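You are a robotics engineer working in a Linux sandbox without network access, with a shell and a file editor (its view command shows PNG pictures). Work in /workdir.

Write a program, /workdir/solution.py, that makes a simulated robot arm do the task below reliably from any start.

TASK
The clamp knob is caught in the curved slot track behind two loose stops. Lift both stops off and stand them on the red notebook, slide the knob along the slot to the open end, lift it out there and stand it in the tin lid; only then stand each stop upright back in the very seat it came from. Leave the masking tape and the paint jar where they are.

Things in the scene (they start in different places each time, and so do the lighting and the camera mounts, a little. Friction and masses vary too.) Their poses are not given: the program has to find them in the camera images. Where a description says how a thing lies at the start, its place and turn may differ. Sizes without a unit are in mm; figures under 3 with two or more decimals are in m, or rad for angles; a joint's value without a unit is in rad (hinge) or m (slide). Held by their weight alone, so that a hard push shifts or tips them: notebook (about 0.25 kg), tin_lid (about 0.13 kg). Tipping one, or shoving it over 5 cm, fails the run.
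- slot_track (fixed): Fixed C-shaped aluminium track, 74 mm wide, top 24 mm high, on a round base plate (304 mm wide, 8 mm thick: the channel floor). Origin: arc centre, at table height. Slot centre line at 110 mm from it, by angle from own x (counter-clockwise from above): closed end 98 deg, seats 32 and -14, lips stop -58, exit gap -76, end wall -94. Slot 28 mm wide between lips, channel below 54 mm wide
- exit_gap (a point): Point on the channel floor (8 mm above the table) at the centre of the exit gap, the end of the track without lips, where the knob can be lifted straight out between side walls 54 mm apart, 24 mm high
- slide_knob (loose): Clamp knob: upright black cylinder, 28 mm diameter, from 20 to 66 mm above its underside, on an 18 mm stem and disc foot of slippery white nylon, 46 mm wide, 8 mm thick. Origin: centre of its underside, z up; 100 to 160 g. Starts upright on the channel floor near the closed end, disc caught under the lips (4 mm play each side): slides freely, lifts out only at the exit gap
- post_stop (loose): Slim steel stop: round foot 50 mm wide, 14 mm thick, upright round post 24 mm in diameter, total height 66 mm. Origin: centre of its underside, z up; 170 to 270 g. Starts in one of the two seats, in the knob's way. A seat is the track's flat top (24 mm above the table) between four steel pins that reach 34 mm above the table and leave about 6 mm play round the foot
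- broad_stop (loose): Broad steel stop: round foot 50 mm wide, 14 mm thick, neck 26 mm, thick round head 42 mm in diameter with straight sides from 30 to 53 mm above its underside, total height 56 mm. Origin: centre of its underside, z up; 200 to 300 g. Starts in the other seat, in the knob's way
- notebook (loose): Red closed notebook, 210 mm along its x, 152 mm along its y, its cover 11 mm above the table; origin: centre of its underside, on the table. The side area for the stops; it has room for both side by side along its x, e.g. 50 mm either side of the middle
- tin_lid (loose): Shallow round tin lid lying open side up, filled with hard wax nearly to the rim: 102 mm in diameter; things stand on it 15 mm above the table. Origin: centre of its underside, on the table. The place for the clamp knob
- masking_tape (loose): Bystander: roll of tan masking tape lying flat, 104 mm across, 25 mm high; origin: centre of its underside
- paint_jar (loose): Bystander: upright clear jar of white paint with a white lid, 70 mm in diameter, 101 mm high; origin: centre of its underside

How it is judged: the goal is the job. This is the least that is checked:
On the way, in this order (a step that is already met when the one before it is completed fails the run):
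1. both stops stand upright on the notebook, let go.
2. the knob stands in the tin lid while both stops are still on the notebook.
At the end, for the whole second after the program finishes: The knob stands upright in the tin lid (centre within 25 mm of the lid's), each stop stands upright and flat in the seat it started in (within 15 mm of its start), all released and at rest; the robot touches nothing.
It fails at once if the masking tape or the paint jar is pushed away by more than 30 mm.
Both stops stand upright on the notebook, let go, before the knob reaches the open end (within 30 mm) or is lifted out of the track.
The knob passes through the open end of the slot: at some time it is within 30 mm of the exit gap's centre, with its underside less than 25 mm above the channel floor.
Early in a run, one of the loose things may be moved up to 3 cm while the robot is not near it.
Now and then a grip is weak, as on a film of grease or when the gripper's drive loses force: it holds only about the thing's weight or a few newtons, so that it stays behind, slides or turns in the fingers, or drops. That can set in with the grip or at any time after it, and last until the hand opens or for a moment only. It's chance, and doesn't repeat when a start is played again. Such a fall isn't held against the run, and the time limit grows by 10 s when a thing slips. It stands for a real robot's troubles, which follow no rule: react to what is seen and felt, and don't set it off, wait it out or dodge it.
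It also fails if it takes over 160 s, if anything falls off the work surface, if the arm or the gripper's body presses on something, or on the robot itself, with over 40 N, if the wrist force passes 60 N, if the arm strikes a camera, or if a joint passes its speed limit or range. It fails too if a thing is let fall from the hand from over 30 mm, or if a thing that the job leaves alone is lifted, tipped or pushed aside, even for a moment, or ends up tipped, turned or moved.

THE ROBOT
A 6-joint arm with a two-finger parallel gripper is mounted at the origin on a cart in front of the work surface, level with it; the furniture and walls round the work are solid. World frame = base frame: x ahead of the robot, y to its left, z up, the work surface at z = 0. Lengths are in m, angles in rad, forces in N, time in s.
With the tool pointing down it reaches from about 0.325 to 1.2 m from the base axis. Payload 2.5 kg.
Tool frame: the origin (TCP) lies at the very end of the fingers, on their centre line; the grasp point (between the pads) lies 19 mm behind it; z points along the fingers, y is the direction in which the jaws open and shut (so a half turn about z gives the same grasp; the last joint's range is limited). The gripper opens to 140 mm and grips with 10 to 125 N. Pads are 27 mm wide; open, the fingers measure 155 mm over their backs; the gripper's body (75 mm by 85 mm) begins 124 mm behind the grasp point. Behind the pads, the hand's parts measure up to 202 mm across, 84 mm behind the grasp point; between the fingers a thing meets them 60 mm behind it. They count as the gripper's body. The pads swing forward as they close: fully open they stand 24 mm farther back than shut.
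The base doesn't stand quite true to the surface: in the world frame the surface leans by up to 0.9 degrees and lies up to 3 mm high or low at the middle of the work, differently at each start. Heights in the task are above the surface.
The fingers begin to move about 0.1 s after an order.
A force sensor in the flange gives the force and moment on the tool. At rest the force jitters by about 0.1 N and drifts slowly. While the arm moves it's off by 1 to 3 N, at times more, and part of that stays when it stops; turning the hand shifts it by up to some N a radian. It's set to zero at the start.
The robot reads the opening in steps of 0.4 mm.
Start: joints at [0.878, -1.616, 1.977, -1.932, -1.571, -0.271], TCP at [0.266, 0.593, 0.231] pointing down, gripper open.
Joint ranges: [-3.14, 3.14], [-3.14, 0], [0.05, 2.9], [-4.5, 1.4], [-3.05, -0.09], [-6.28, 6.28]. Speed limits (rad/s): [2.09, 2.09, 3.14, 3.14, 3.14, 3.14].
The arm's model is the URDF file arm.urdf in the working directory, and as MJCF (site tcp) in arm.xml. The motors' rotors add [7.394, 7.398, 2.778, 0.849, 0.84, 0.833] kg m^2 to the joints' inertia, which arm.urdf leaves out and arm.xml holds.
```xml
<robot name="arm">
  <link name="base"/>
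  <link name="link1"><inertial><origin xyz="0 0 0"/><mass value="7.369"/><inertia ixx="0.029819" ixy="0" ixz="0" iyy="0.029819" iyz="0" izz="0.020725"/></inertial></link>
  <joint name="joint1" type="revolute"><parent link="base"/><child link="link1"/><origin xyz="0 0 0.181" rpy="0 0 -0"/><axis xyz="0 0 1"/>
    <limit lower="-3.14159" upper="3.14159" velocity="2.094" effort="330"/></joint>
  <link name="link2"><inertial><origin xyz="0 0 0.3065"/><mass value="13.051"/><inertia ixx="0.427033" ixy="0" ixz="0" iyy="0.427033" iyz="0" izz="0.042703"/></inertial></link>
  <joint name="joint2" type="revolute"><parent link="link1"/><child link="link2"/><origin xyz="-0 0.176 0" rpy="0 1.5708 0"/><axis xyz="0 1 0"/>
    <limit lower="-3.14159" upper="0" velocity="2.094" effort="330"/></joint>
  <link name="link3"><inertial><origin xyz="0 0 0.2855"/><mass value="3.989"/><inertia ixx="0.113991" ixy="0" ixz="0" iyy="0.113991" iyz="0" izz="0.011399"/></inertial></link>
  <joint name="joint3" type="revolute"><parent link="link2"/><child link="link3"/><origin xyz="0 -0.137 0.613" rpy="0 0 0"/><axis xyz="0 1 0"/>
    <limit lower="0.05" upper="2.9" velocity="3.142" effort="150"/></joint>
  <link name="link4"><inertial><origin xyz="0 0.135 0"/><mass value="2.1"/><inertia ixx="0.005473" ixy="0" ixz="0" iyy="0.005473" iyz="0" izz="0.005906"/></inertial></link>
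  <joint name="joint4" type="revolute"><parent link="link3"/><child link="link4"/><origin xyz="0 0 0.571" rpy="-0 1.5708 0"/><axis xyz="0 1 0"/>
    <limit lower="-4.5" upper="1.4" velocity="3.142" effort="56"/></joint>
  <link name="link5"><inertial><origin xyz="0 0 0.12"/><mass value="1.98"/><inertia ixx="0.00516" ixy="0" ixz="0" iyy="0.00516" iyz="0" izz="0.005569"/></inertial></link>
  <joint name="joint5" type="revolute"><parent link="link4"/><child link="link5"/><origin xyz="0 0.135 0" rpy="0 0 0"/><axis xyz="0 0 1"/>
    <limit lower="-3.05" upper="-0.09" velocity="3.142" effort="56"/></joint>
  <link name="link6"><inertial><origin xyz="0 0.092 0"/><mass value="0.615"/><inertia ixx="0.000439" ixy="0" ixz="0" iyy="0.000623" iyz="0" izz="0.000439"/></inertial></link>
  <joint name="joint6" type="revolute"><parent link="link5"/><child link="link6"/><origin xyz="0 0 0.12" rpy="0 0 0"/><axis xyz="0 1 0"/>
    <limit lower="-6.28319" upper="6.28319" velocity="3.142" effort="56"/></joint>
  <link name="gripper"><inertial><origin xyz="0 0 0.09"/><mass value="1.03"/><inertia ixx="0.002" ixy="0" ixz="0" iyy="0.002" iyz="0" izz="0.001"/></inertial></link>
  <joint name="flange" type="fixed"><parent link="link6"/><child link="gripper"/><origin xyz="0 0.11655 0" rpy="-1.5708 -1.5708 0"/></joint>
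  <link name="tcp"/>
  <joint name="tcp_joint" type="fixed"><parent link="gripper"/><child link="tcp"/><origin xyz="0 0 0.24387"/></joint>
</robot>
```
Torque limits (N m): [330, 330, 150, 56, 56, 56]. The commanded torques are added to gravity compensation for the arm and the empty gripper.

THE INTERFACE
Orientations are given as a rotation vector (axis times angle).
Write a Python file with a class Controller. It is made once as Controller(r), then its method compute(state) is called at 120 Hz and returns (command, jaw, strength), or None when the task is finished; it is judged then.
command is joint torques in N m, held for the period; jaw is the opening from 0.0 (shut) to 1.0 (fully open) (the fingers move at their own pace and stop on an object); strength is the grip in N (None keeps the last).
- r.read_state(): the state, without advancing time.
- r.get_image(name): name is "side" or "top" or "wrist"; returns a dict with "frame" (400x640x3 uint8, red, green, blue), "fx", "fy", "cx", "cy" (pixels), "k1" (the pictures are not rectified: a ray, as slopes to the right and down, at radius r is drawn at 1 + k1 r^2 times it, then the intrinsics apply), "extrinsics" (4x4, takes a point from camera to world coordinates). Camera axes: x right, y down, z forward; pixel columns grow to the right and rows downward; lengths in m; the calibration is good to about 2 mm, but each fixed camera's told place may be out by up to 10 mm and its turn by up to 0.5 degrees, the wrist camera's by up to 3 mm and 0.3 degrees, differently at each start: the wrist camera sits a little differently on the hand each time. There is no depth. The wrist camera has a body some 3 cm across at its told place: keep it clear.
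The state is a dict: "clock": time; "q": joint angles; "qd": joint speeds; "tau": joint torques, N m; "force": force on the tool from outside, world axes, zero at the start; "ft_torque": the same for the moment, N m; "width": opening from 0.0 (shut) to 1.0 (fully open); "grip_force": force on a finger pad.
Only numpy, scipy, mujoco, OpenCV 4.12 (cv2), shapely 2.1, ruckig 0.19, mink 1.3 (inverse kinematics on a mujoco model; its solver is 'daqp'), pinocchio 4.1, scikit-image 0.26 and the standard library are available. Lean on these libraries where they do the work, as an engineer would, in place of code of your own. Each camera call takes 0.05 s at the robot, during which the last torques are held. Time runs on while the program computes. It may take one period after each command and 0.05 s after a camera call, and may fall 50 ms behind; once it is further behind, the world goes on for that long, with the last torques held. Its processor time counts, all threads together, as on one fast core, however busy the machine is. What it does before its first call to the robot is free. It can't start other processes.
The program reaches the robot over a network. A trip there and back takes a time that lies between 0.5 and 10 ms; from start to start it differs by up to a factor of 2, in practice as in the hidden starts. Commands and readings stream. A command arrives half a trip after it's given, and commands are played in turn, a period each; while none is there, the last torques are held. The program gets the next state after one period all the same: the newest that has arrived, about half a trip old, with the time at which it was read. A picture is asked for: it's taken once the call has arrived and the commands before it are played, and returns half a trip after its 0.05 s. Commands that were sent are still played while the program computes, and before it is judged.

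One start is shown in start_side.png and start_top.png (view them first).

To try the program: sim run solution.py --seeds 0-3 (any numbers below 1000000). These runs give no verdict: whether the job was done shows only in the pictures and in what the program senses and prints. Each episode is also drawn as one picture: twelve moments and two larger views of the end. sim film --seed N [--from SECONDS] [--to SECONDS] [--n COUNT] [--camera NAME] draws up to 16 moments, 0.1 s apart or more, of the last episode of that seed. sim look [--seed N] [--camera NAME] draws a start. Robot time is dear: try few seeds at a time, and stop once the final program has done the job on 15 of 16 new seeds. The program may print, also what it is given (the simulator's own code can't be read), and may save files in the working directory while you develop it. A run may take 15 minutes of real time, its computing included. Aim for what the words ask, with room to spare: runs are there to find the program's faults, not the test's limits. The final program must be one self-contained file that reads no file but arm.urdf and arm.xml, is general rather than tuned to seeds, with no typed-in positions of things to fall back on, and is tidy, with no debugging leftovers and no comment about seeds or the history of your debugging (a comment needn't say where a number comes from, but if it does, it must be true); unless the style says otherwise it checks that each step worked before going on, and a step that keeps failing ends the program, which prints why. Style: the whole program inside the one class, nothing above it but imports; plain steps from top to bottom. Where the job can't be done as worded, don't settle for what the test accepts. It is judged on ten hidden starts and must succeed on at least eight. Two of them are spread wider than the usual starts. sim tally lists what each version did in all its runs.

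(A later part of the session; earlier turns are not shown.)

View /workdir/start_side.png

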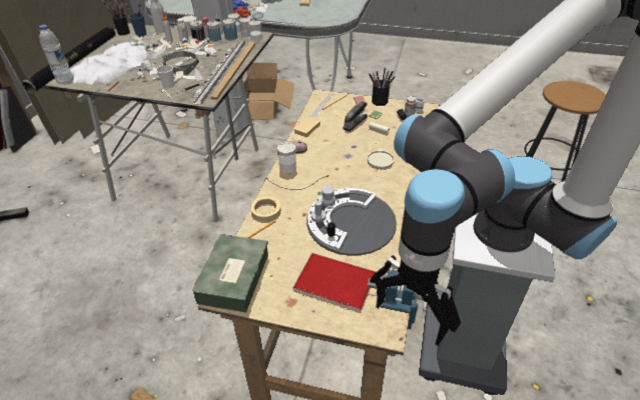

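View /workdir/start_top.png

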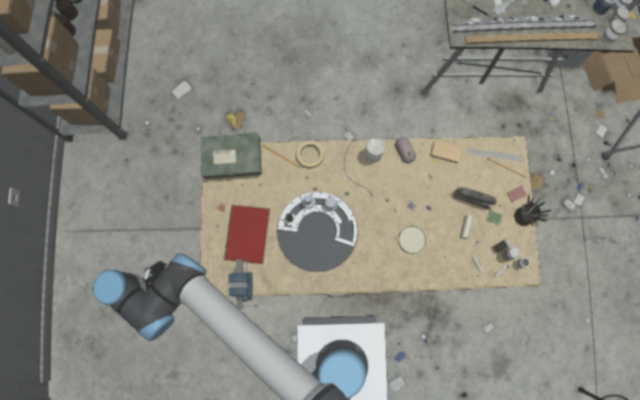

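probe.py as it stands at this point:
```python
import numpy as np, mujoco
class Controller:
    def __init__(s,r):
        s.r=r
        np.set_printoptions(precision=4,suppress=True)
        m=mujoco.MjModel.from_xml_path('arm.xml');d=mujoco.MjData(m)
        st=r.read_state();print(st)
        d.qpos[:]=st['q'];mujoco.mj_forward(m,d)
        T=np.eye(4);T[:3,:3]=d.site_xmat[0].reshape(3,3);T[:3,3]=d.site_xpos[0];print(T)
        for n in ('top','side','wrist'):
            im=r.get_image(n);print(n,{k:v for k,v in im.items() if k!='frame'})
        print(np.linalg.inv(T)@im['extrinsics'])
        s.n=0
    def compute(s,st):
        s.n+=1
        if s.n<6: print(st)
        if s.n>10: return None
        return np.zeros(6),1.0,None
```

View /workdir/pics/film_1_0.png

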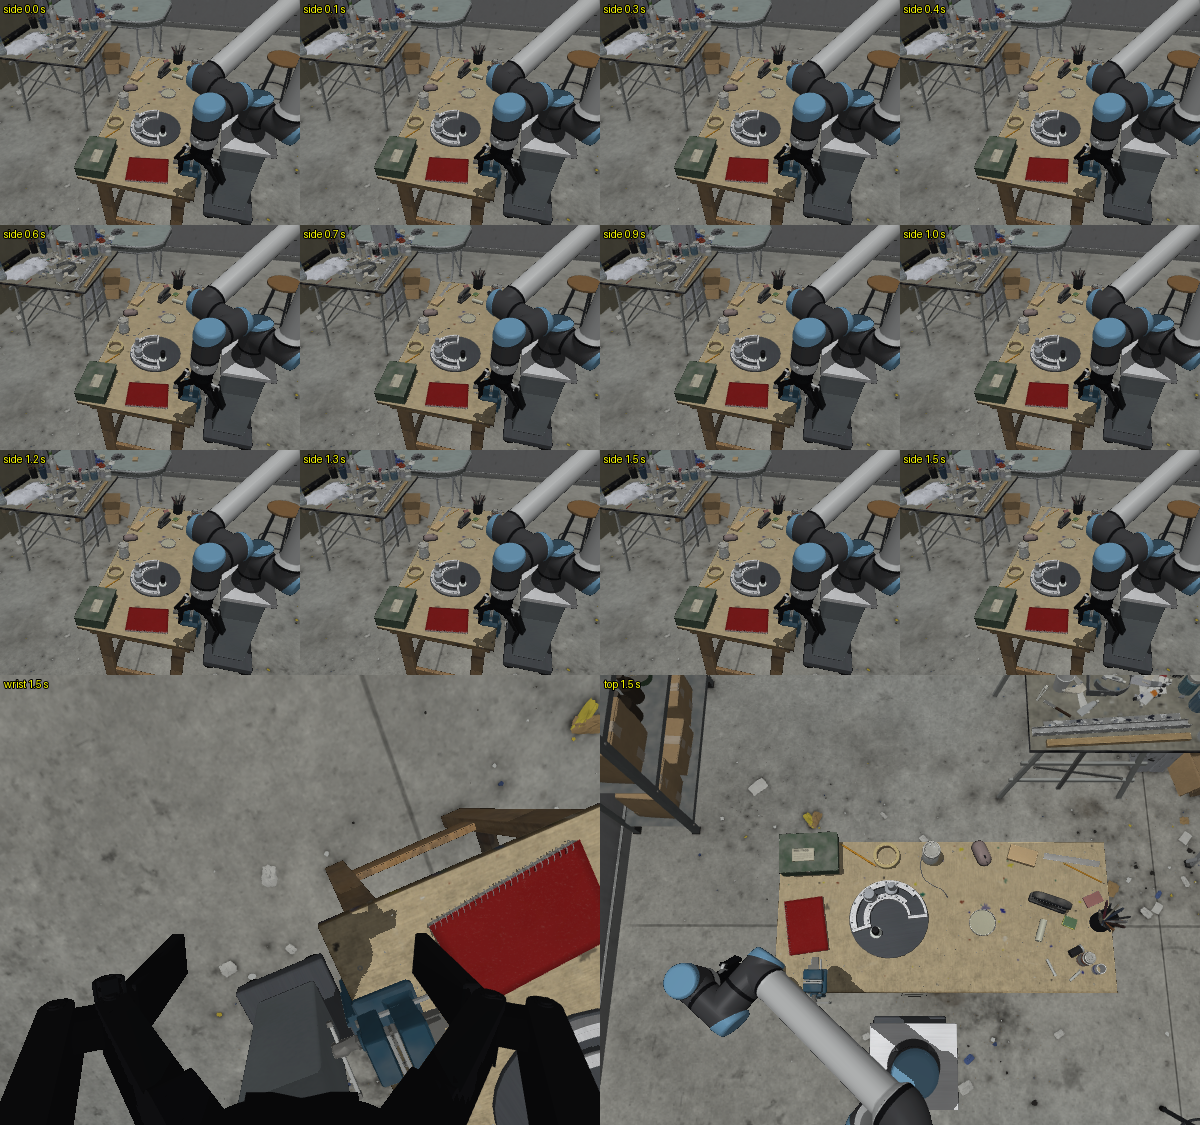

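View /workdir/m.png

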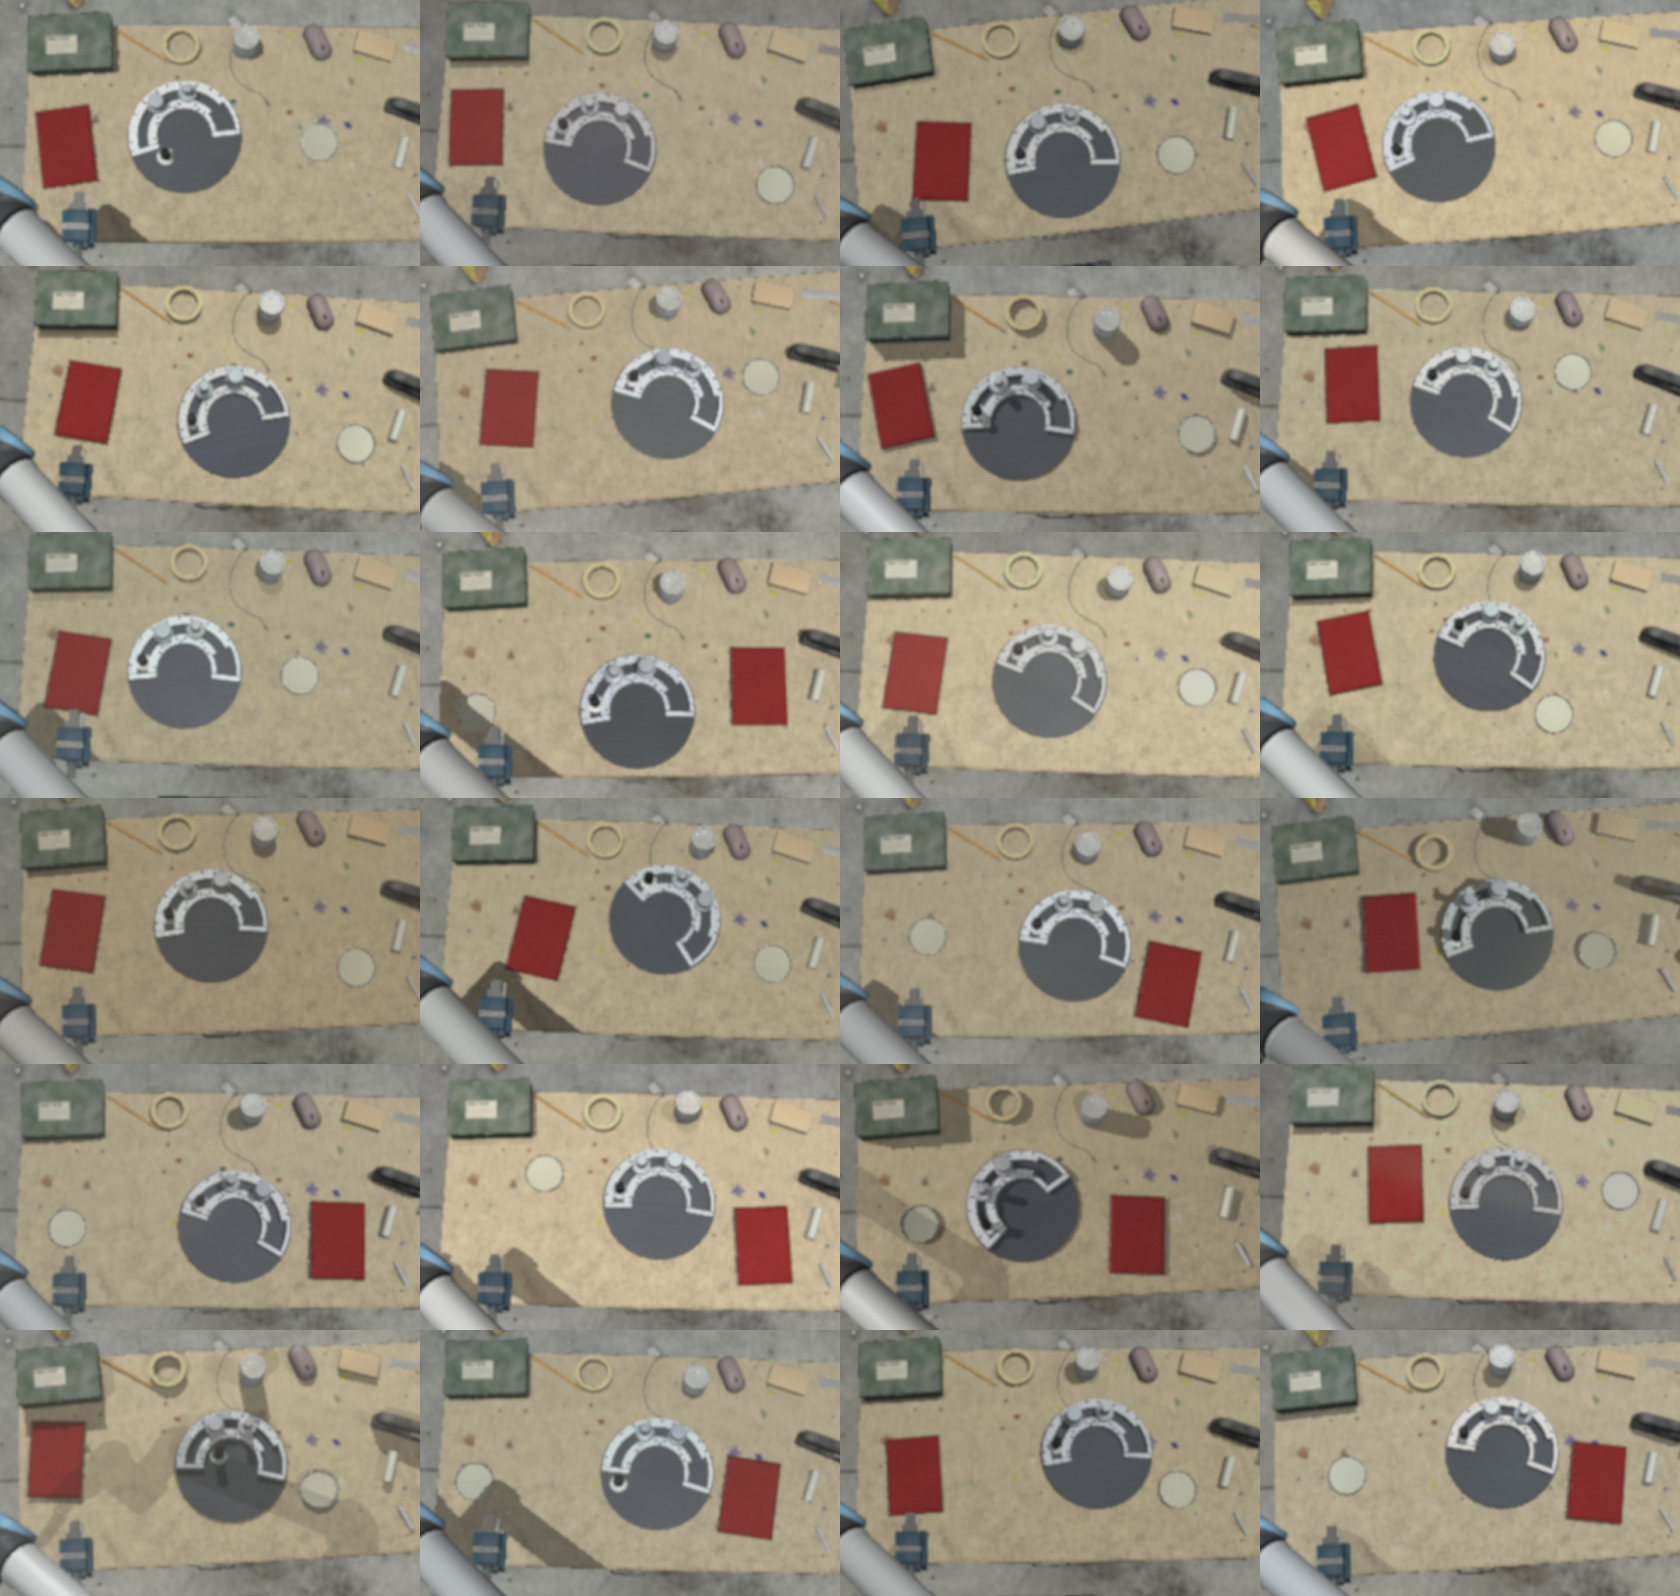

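```bash
cd /workdir; cat > probe.py <<'E'
import pickle,time
import numpy as np, mujoco, mink, cv2, ruckig
from scipy.spatial.transform import Rotation
class Controller:
    DT=1/120
    def __init__(s,r):
        s.r=r
        s.model=mujoco.MjModel.from_xml_path('arm.xml');s.data=mujoco.MjData(s.model)
        s.model.opt.gravity[:]=0
        s.conf=mink.Configuration(s.model)
        s.task=mink.FrameTask('tcp','site',1.0,1.0)
        s.state=r.read_state()
        s.conf.update(s.state['q'])
        T=s.conf.get_transform_frame_to_world('tcp','site').as_matrix()
        s.pos=T[:3,3].copy();s.rot=T[:3,:3].copy()
        s.qs=[s.state['q'].copy()]*3
        s.integ=np.zeros(6);s.jaw=1.0;s.log=[];s.pics=[]
        s.gen=s.steps()
    def compute(s,st):
        s.state=st
        try: next(s.gen)
        except StopIteration:
            pickle.dump((s.log,s.pics),open('data/p_%d.pkl'%(s.pics[0]['fx']*1000),'wb'));print(s.pics[0]['fx']);return None
        t0=time.process_time()
        T=np.eye(4);T[:3,:3]=s.rot;T[:3,3]=s.pos
        s.task.set_target(mink.SE3.from_matrix(T))
        for _ in range(2):
            s.conf.integrate_inplace(mink.solve_ik(s.conf,[s.task],1.0,'daqp',damping=1e-9,limits=[]),1.0)
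        s.qs=s.qs[1:]+[s.conf.q.copy()]
        a,b,c=s.qs
        qdd=(a-2*b+c)/s.DT**2; qd=(b-a)/s.DT-0.5*qdd*s.DT
        d=s.data;d.qpos[:]=st['q'];d.qvel[:]=qd;mujoco.mj_forward(s.model,d)
        M=np.zeros((6,6));
        for i in range(6): mujoco.mj_mulM(s.model,d,M[i],np.eye(6)[i])
        e=a-st['q'];ed=qd-st['qd']
        s.integ+=M@e*2000*s.DT
        tau=M@(qdd+500*e+36*ed)+d.qfrc_bias+s.integ
        s.log.append(np.r_[st['clock'],e,qd,tau-M@qdd-d.qfrc_bias,st['force'],s.pos-d.site_xpos[0],st['width'],time.process_time()-t0,st['qd'],st['q']])
        return tau,s.jaw,40
    def down(s,yaw): return Rotation.from_euler('xz',[np.pi,yaw]).as_matrix()
    def move(s,p,R,v=0.35):
        p0,R0=s.pos.copy(),s.rot.copy();p=np.array(p);w=Rotation.from_matrix(R@R0.T).as_rotvec()
        L=max(np.linalg.norm(p-p0)/v,np.linalg.norm(w)/1.5,1e-3)
        i=ruckig.InputParameter(1);i.current_position=[0];i.target_position=[L];i.max_velocity=[1];i.max_acceleration=[3];i.max_jerk=[15]
        tr=ruckig.Trajectory(1);ruckig.Ruckig(1).calculate(i,tr)
        for t in np.arange(s.DT,tr.duration+s.DT,s.DT):
            u=tr.at_time(min(t,tr.duration))[0][0]/L
            s.pos=p0+u*(p-p0);s.rot=Rotation.from_rotvec(u*w).as_matrix()@R0
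            yield
    def wait(s,t):
        for _ in range(int(t*120)): yield
    def snap(s,n):
        im=s.r.get_image(n);im['q']=s.state['q'];im['name']=n;s.pics.append(im);return im
    def steps(s):
        im=s.snap('top');s.snap('side')
        x,y=np.meshgrid(np.arange(0.2,0.85,.004),np.arange(-.5,.55,.004),indexing='ij')
        P=np.stack([x,y,0*x+.01],-1);E=im['extrinsics'];c=(P-E[:3,3])@E[:3,:3];u=c[...,:2]/c[...,2:]
        u=(u*(1+im['k1']*(u**2).sum(-1,keepdims=True))*im['fx']+[im['cx'],im['cy']]).astype('f4')
        o=cv2.remap(im['frame'],u,None,cv2.INTER_LINEAR).astype('f4')
        g=(o[...,2]>0.9*o[...,0]).astype('f4')
        k=cv2.getStructuringElement(cv2.MORPH_ELLIPSE,(77,77)).astype('f4')
        sc=cv2.filter2D(g,-1,k,borderType=cv2.BORDER_CONSTANT);c=P.reshape(-1,3)[sc.argmax()];print(c)
        for dx,dy,z,yaw in [(0,0,.2,0),(0.04,0,.15,1.57),(0.04,0,.15,0),(0.04,0,.15,-1.57),(0.1,0,.11,-1.57)]:
            yield from s.move([c[0]+dx,c[1]+dy,z],s.down(yaw));yield from s.wait(.4);s.snap('wrist')
        s.jaw=.5
        for y in (-.27,.37):
            yield from s.move([s.pos[0],s.pos[1],.16],s.rot)
            yield from s.move([.47,y,.16],s.down(0));yield from s.wait(.4);s.snap('wrist');s.snap('top');s.snap('side')
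            s.jaw=0.2
        s.jaw=0;yield from s.wait(.6);s.snap('wrist')
E
sim run probe.py --seeds 1-2; sim run probe.py --seeds 25
```

```text
seed 1: ran (18.13 s)
  peaks (forces smoothed over 0.04 s; joint_speed as a share of its limit): {'wrist_N': 1.75, 'joint_speed': 0.65}
  printed:
    [ 0.54  -0.012  0.01 ]
    516.513079290998
seed 2: ran (17.89 s)
  peaks (forces smoothed over 0.04 s; joint_speed as a share of its limit): {'wrist_N': 1.78, 'joint_speed': 0.67}
  printed:
    [0.508 0.084 0.01 ]
    516.513079290998
seed 1 drawn, picture: /workdir/pics/film_3_1.png
seed 2 drawn, picture: /workdir/pics/film_3_2.png
2 run
seed 25: ran (18.23 s)
  peaks (forces smoothed over 0.04 s; joint_speed as a share of its limit): {'wrist_N': 1.76, 'joint_speed': 0.62}
  printed:
    [ 0.512 -0.06   0.01 ]
    516.513079290998
seed 25 drawn, picture: /workdir/pics/film_4_25.png
1 run
```

```bash
cd /workdir; ls -la . data; python -c "
import pickle,glob,cv2,numpy as np
np.set_printoptions(precision=3,suppress=True,linewidth=200)
log,p=pickle.load(open(glob.glob('data/p_*')[0],'rb'));L=np.array(log)
w=[i['frame'][...,::-1] for i in p if i['name']=='wrist']
cv2.imwrite('m.png',np.vstack([np.hstack(w[i:i+2]) for i in (0,2,4,6)]))
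for l in L[:700:14]: print(l[0].round(2),l[22:25]*1000,l[7:13],l[13:19],l[19:22])
print(L[:,26].mean(),L[:,26].max(),abs(L[:,1:7]).max(0))
k=np.nonzero(abs(np.diff(L[:,25]))>.002)[0];print(L[k[::4]][:,[0,25]].T)
"
```

View /workdir/m.png

```text
.:
total 3916
drwxr-xr-x  4 agent agent    4096 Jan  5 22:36 .
drwxr-xr-x 23 root  root     4096 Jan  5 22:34 ..
-rw-r--r--  1 agent agent    2862 Jan  1  1970 arm.urdf
-rw-r--r--  1 agent agent    1916 Jan  1  1970 arm.xml
drwxr-xr-x  2 agent agent    4096 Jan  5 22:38 data
-rw-r--r--  1 agent agent 3260842 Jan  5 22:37 m.png
drwxr-xr-x  2 agent agent    4096 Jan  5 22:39 pics
-rw-r--r--  1 agent agent    3779 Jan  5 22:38 probe.py
-rw-r--r--  1 agent agent  420273 Jan  1  1970 start_side.png
-rw-r--r--  1 agent agent  293444 Jan  1  1970 start_top.png

data:
total 11172
drwxr-xr-x 2 agent agent     4096 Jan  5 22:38 .
drwxr-xr-x 4 agent agent     4096 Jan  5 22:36 ..
-rw-r--r-- 1 agent agent 11428363 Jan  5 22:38 p_516513.pkl
0.0 [ 0. -0. -0.] [ 0.  0. -0.  0.  0. -0.] [-0.353  0.109  0.414  0.088  0.068 -0.078] [0. 0. 0.]
0.22 [ 0.162 -0.562 -0.105] [-0.043 -0.037  0.037 -0.001 -0.     0.008] [ 0.378  0.378  0.07  -0.019 -0.017 -0.094] [-0.962  0.904  0.599]
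0.33 [ 0.815 -2.143 -0.084] [-0.186 -0.156  0.157 -0.001 -0.     0.03 ] [-1.82   1.42   0.361 -0.054 -0.049  0.116] [-1.398  1.692  0.477]
0.45 [ 1.635 -4.106 -0.172] [-0.375 -0.298  0.29   0.007 -0.     0.043] [-2.57   0.088  0.653 -0.    -0.014  0.13 ] [0.772 3.135 1.666]
0.57 [ 2.037 -5.434 -0.275] [-0.53  -0.384  0.357  0.026 -0.     0.022] [-2.705 -1.574  0.671  0.03   0.134  0.017] [0.25  1.662 0.841]
0.68 [ 2.139 -5.613 -0.268] [-0.596 -0.386  0.34   0.045 -0.    -0.02 ] [-3.65  -1.256  0.91   0.01   0.045 -0.037] [-1.328  2.088 -0.091]
0.8 [ 2.067 -5.535 -0.252] [-0.639 -0.366  0.306  0.059 -0.    -0.063] [-4.237 -2.147  0.76  -0.128 -0.067 -0.047] [-0.35  -0.66   0.878]
0.92 [ 2.095 -5.51  -0.244] [-0.681 -0.341  0.271  0.069 -0.    -0.105] [-5.22  -1.361  0.716  0.036 -0.051 -0.08 ] [-1.114  0.258  0.619]
1.03 [ 2.098 -5.499 -0.247] [-0.72  -0.308  0.236  0.072 -0.    -0.144] [-3.96  -2.642  0.103  0.057 -0.019 -0.054] [ 0.113 -0.262  2.3  ]
1.15 [ 2.096 -5.433 -0.213] [-0.753 -0.268  0.199  0.068 -0.    -0.177] [-2.723 -2.102  0.154  0.011  0.157 -0.046] [0.44  1.965 0.306]
1.27 [ 2.096 -5.477 -0.251] [-0.778 -0.22   0.162  0.057 -0.    -0.202] [-3.128 -0.844  0.269 -0.02  -0.07  -0.143] [0.067 0.511 1.119]
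1.38 [ 2.092 -5.48  -0.229] [-0.791 -0.165  0.124  0.039 -0.    -0.215] [-3.326 -0.39   0.327  0.158 -0.072 -0.174] [-2.031  0.823 -0.047]
1.5 [ 2.1   -5.458 -0.229] [-0.792 -0.102  0.086  0.015  0.    -0.216] [-2.996 -1.113  0.061 -0.079  0.058 -0.124] [-0.553  2.116  1.804]
1.62 [ 2.118 -5.478 -0.221] [-0.779 -0.035  0.048 -0.013  0.    -0.203] [-4.32  -0.075 -0.345  0.012  0.039 -0.205] [-0.658  0.881  0.955]
1.73 [ 2.046 -5.406 -0.296] [-0.753  0.034  0.009 -0.044  0.    -0.177] [-2.808 -1.098 -0.353 -0.1   -0.041 -0.07 ] [0.255 0.528 2.231]
1.85 [ 2.1   -5.403 -0.272] [-0.716  0.102 -0.03  -0.073  0.    -0.14 ] [-3.263  2.305  0.652  0.029  0.045 -0.051] [-1.864 -1.105  3.762]
1.97 [ 2.079 -5.479 -0.247] [-0.671  0.167 -0.069 -0.099  0.    -0.094] [-3.74   0.589  0.662  0.035 -0.126 -0.077] [-0.085  1.554  2.285]
2.08 [ 2.109 -5.419 -0.249] [-0.62   0.226 -0.108 -0.118  0.    -0.044] [-2.192 -0.014 -0.85  -0.142  0.057 -0.153] [ 1.199 -1.538  0.171]
2.2 [ 1.931 -4.986 -0.236] [-0.528  0.257 -0.136 -0.121  0.     0.008] [-3.502  2.227 -0.532 -0.129 -0.063  0.134] [ 1.37   1.108 -0.266]
2.32 [ 1.351 -3.456 -0.157] [-0.346  0.205 -0.117 -0.089  0.     0.034] [-1.112  0.259 -0.52  -0.126 -0.101  0.006] [ 1.297 -1.663  1.042]
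2.43 [ 0.622 -1.462 -0.042] [-0.155  0.102 -0.061 -0.042  0.     0.023] [-1.236  1.574 -0.17  -0.148 -0.074  0.097] [ 0.299 -1.454  0.21 ]
2.55 [ 0.118 -0.128  0.016] [-0.027  0.019 -0.011 -0.007  0.     0.005] [ 1.073 -0.047  0.159  0.027 -0.054  0.041] [-0.256  0.348  0.152]
2.67 [-0.074  0.124 -0.039] [-0. -0.  0.  0.  0. -0.] [-0.138  0.18   0.196  0.049 -0.029  0.043] [-0.488  0.441  0.474]
2.78 [-0.018  0.064 -0.   ] [0. 0. 0. 0. 0. 0.] [-0.305  1.227 -0.078  0.056 -0.002  0.096] [-0.804  0.447  0.556]
2.9 [-0.02   0.03  -0.028] [0. 0. 0. 0. 0. 0.] [ 0.223 -0.226  0.362 -0.07   0.116 -0.037] [-0.412  0.601  0.382]
3.02 [-0.023  0.021 -0.016] [0. 0. 0. 0. 0. 0.] [ 0.369 -0.531 -0.159 -0.027  0.019 -0.12 ] [-0.75   0.729  0.472]
3.19 [ 0.009  0.063 -0.142] [ 0.002  0.007  0.001 -0.008 -0.    -0.092] [0.354 0.59  0.039 0.041 0.019 0.156] [-0.902  0.653  0.279]
3.31 [ 0.228 -0.027 -0.228] [ 0.011  0.037  0.004 -0.041 -0.    -0.476] [ 0.713 -0.633 -0.367  0.039 -0.057 -0.216] [-0.896  0.579  0.719]
3.42 [ 0.459 -0.024 -0.552] [ 0.023  0.077  0.008 -0.084 -0.    -0.989] [-0.053  0.55   0.66   0.012  0.07  -0.458] [-0.157  1.13   0.394]
3.54 [ 0.663  0.004 -0.748] [ 0.032  0.107  0.009 -0.116 -0.    -1.374] [ 0.565  1.41  -0.368 -0.065  0.098 -0.883] [-1.136 -0.172  0.149]
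3.66 [ 0.692 -0.011 -0.753] [ 0.034  0.115  0.008 -0.124 -0.    -1.466] [-0.391  0.119  0.529 -0.136  0.075 -0.841] [-0.75   0.957 -0.111]
3.78 [ 0.659  0.006 -0.772] [ 0.033  0.116  0.007 -0.123 -0.    -1.467] [ 0.248  0.454  0.292 -0.047  0.021 -0.781] [-0.803  1.592  0.342]
3.89 [ 0.625  0.008 -0.816] [ 0.032  0.117  0.005 -0.122 -0.    -1.468] [-0.44   1.23   0.225 -0.099  0.001 -0.759] [-0.034  0.059  0.333]
4.01 [ 0.646 -0.003 -0.788] [ 0.032  0.118  0.004 -0.121 -0.    -1.468] [ 0.253  1.367  0.38   0.02  -0.086 -0.83 ] [ 0.42   0.952 -0.726]
4.12 [ 0.645 -0.02  -0.795] [ 0.031  0.118  0.002 -0.12  -0.    -1.469] [ 0.534  0.241 -0.003 -0.039 -0.023 -0.826] [-0.523 -0.939  0.045]
4.24 [ 0.634 -0.022 -0.716] [ 0.029  0.111  0.    -0.111 -0.    -1.37 ] [ 0.166  1.328  0.537  0.023  0.07  -0.944] [-0.948  0.558  0.501]
4.36 [ 0.451  0.003 -0.483] [ 0.02   0.079 -0.001 -0.079 -0.    -0.977] [-0.333  0.864 -0.861 -0.139  0.122 -0.687] [-1.064 -0.291  1.732]
4.47 [ 0.169 -0.022 -0.207] [ 0.009  0.038 -0.001 -0.037 -0.    -0.463] [ 0.156  0.332 -0.073 -0.141 -0.078 -0.237] [ 0.173 -0.118 -0.061]
4.59 [-0.056  0.005 -0.095] [ 0.002  0.007 -0.    -0.007 -0.    -0.086] [-0.238 -0.44  -0.095 -0.05   0.101  0.1  ] [-0.236  0.315  0.945]
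4.71 [-0.044 -0.023 -0.009] [0. 0. 0. 0. 0. 0.] [-0.657 -0.057 -0.145 -0.01  -0.019  0.036] [-0.455  0.132  0.879]
4.82 [ 0.001 -0.009  0.012] [0. 0. 0. 0. 0. 0.] [-1.025  0.071 -0.758  0.036  0.002 -0.021] [-0.529  0.365  0.484]
4.94 [0.002 0.008 0.033] [0. 0. 0. 0. 0. 0.] [-1.316  1.42   0.145  0.043  0.127 -0.003] [-0.656  0.431  0.554]
5.06 [-0.037  0.048 -0.049] [0. 0. 0. 0. 0. 0.] [ 0.145  0.761  0.35   0.136  0.123 -0.052] [-0.533  0.069  0.497]
5.22 [0.012 0.048 0.03 ] [-0.    -0.    -0.     0.     0.     0.094] [-0.418  0.125  0.526  0.146  0.032 -0.106] [-0.726  0.243  0.67 ]
5.34 [-0.056 -0.027 -0.031] [-0.    -0.    -0.     0.     0.     0.487] [ 0.277 -0.944 -0.212 -0.049 -0.077  0.168] [-0.259  0.132 -0.435]
5.46 [ 0.015 -0.014  0.001] [-0.    -0.    -0.     0.     0.     1.013] [0.228 0.585 0.538 0.062 0.067 0.65 ] [ 0.948 -0.256 -0.936]
5.58 [-0.016  0.015 -0.025] [-0.    -0.     0.     0.     0.     1.406] [-1.023  1.326  0.11   0.016 -0.082  0.817] [-1.421  0.101 -0.1  ]
5.69 [0.023 0.026 0.047] [-0.  -0.   0.  -0.   0.   1.5] [ 0.868 -2.159 -0.335  0.013  0.064  0.827] [-0.822  0.266  1.432]
5.81 [-0.009 -0.033 -0.001] [-0.  -0.   0.  -0.   0.   1.5] [-0.925  0.879  0.188  0.006 -0.01   0.832] [-1.313 -1.225  0.118]
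5.92 [ 0.007 -0.044  0.042] [-0.  -0.   0.  -0.   0.   1.5] [-0.136 -0.708 -0.407  0.1    0.032  0.785] [-1.636  1.327  0.087]
2.809509305912666e-05 0.0009609909999999111 [0.002 0.002 0.001 0.001 0.001 0.002]
[[10.508 10.542 10.575 10.608 10.642 10.675 10.708 10.742 10.775 10.808 13.342 13.375 13.408 13.442 13.475 13.508 16.392 16.425 16.458 16.492 16.533]
 [ 0.999  0.957  0.901  0.84   0.781  0.723  0.662  0.603  0.542  0.505  0.484  0.43   0.369  0.311  0.252  0.207  0.194  0.143  0.085  0.027  0.003]]
```

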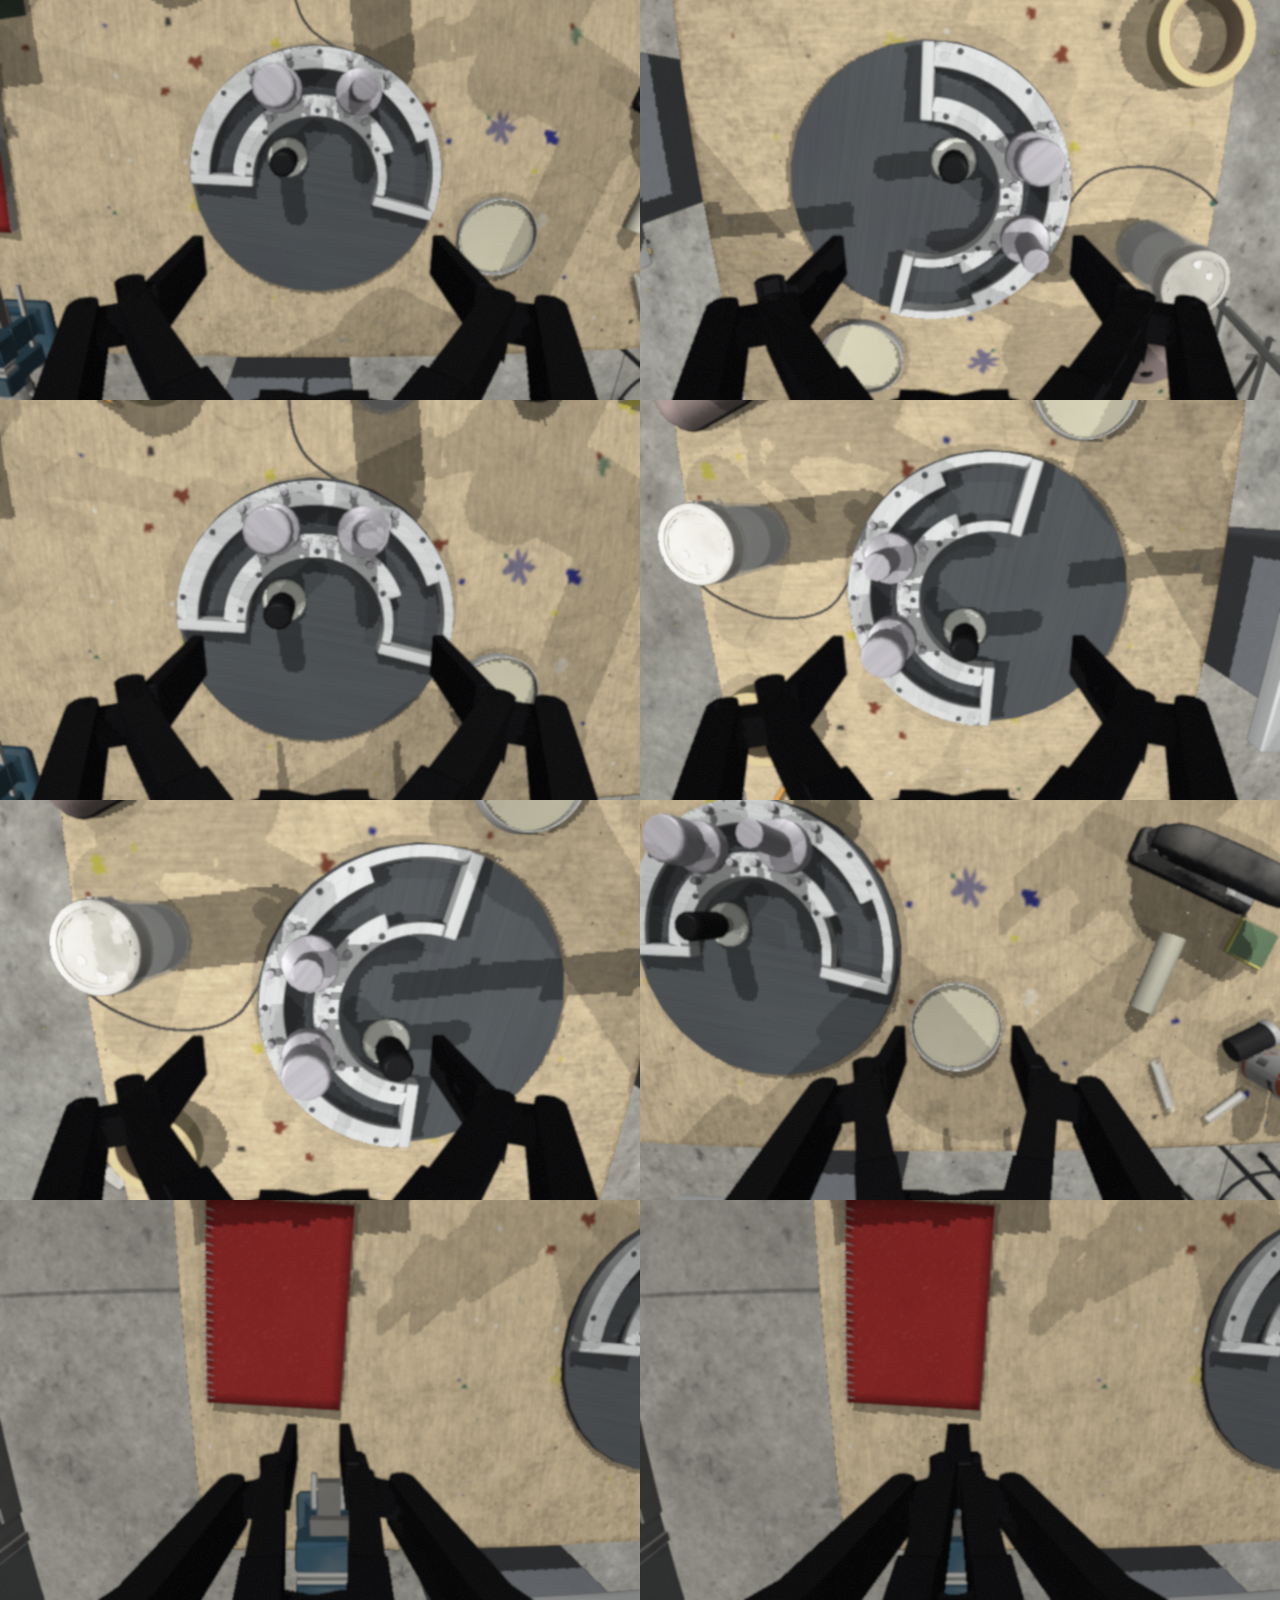

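```bash
cd /workdir; mv data/p_516513.pkl data/s25.pkl; python -c "
import pickle,glob,cv2,numpy as np
log,p=pickle.load(open('data/s25.pkl','rb'));L=np.array(log)
w=[i['frame'][...,::-1] for i in p if i['name']=='wrist']
z=lambda a:cv2.resize(a,None,fx=3,fy=3,interpolation=cv2.INTER_CUBIC)
cv2.imwrite('m.png',np.hstack([z(w[4][30:360,240:500]),z(w[5][0:330,0:370])]))
"
```

View /workdir/m.png

View /workdir/pics/film_3_2.png

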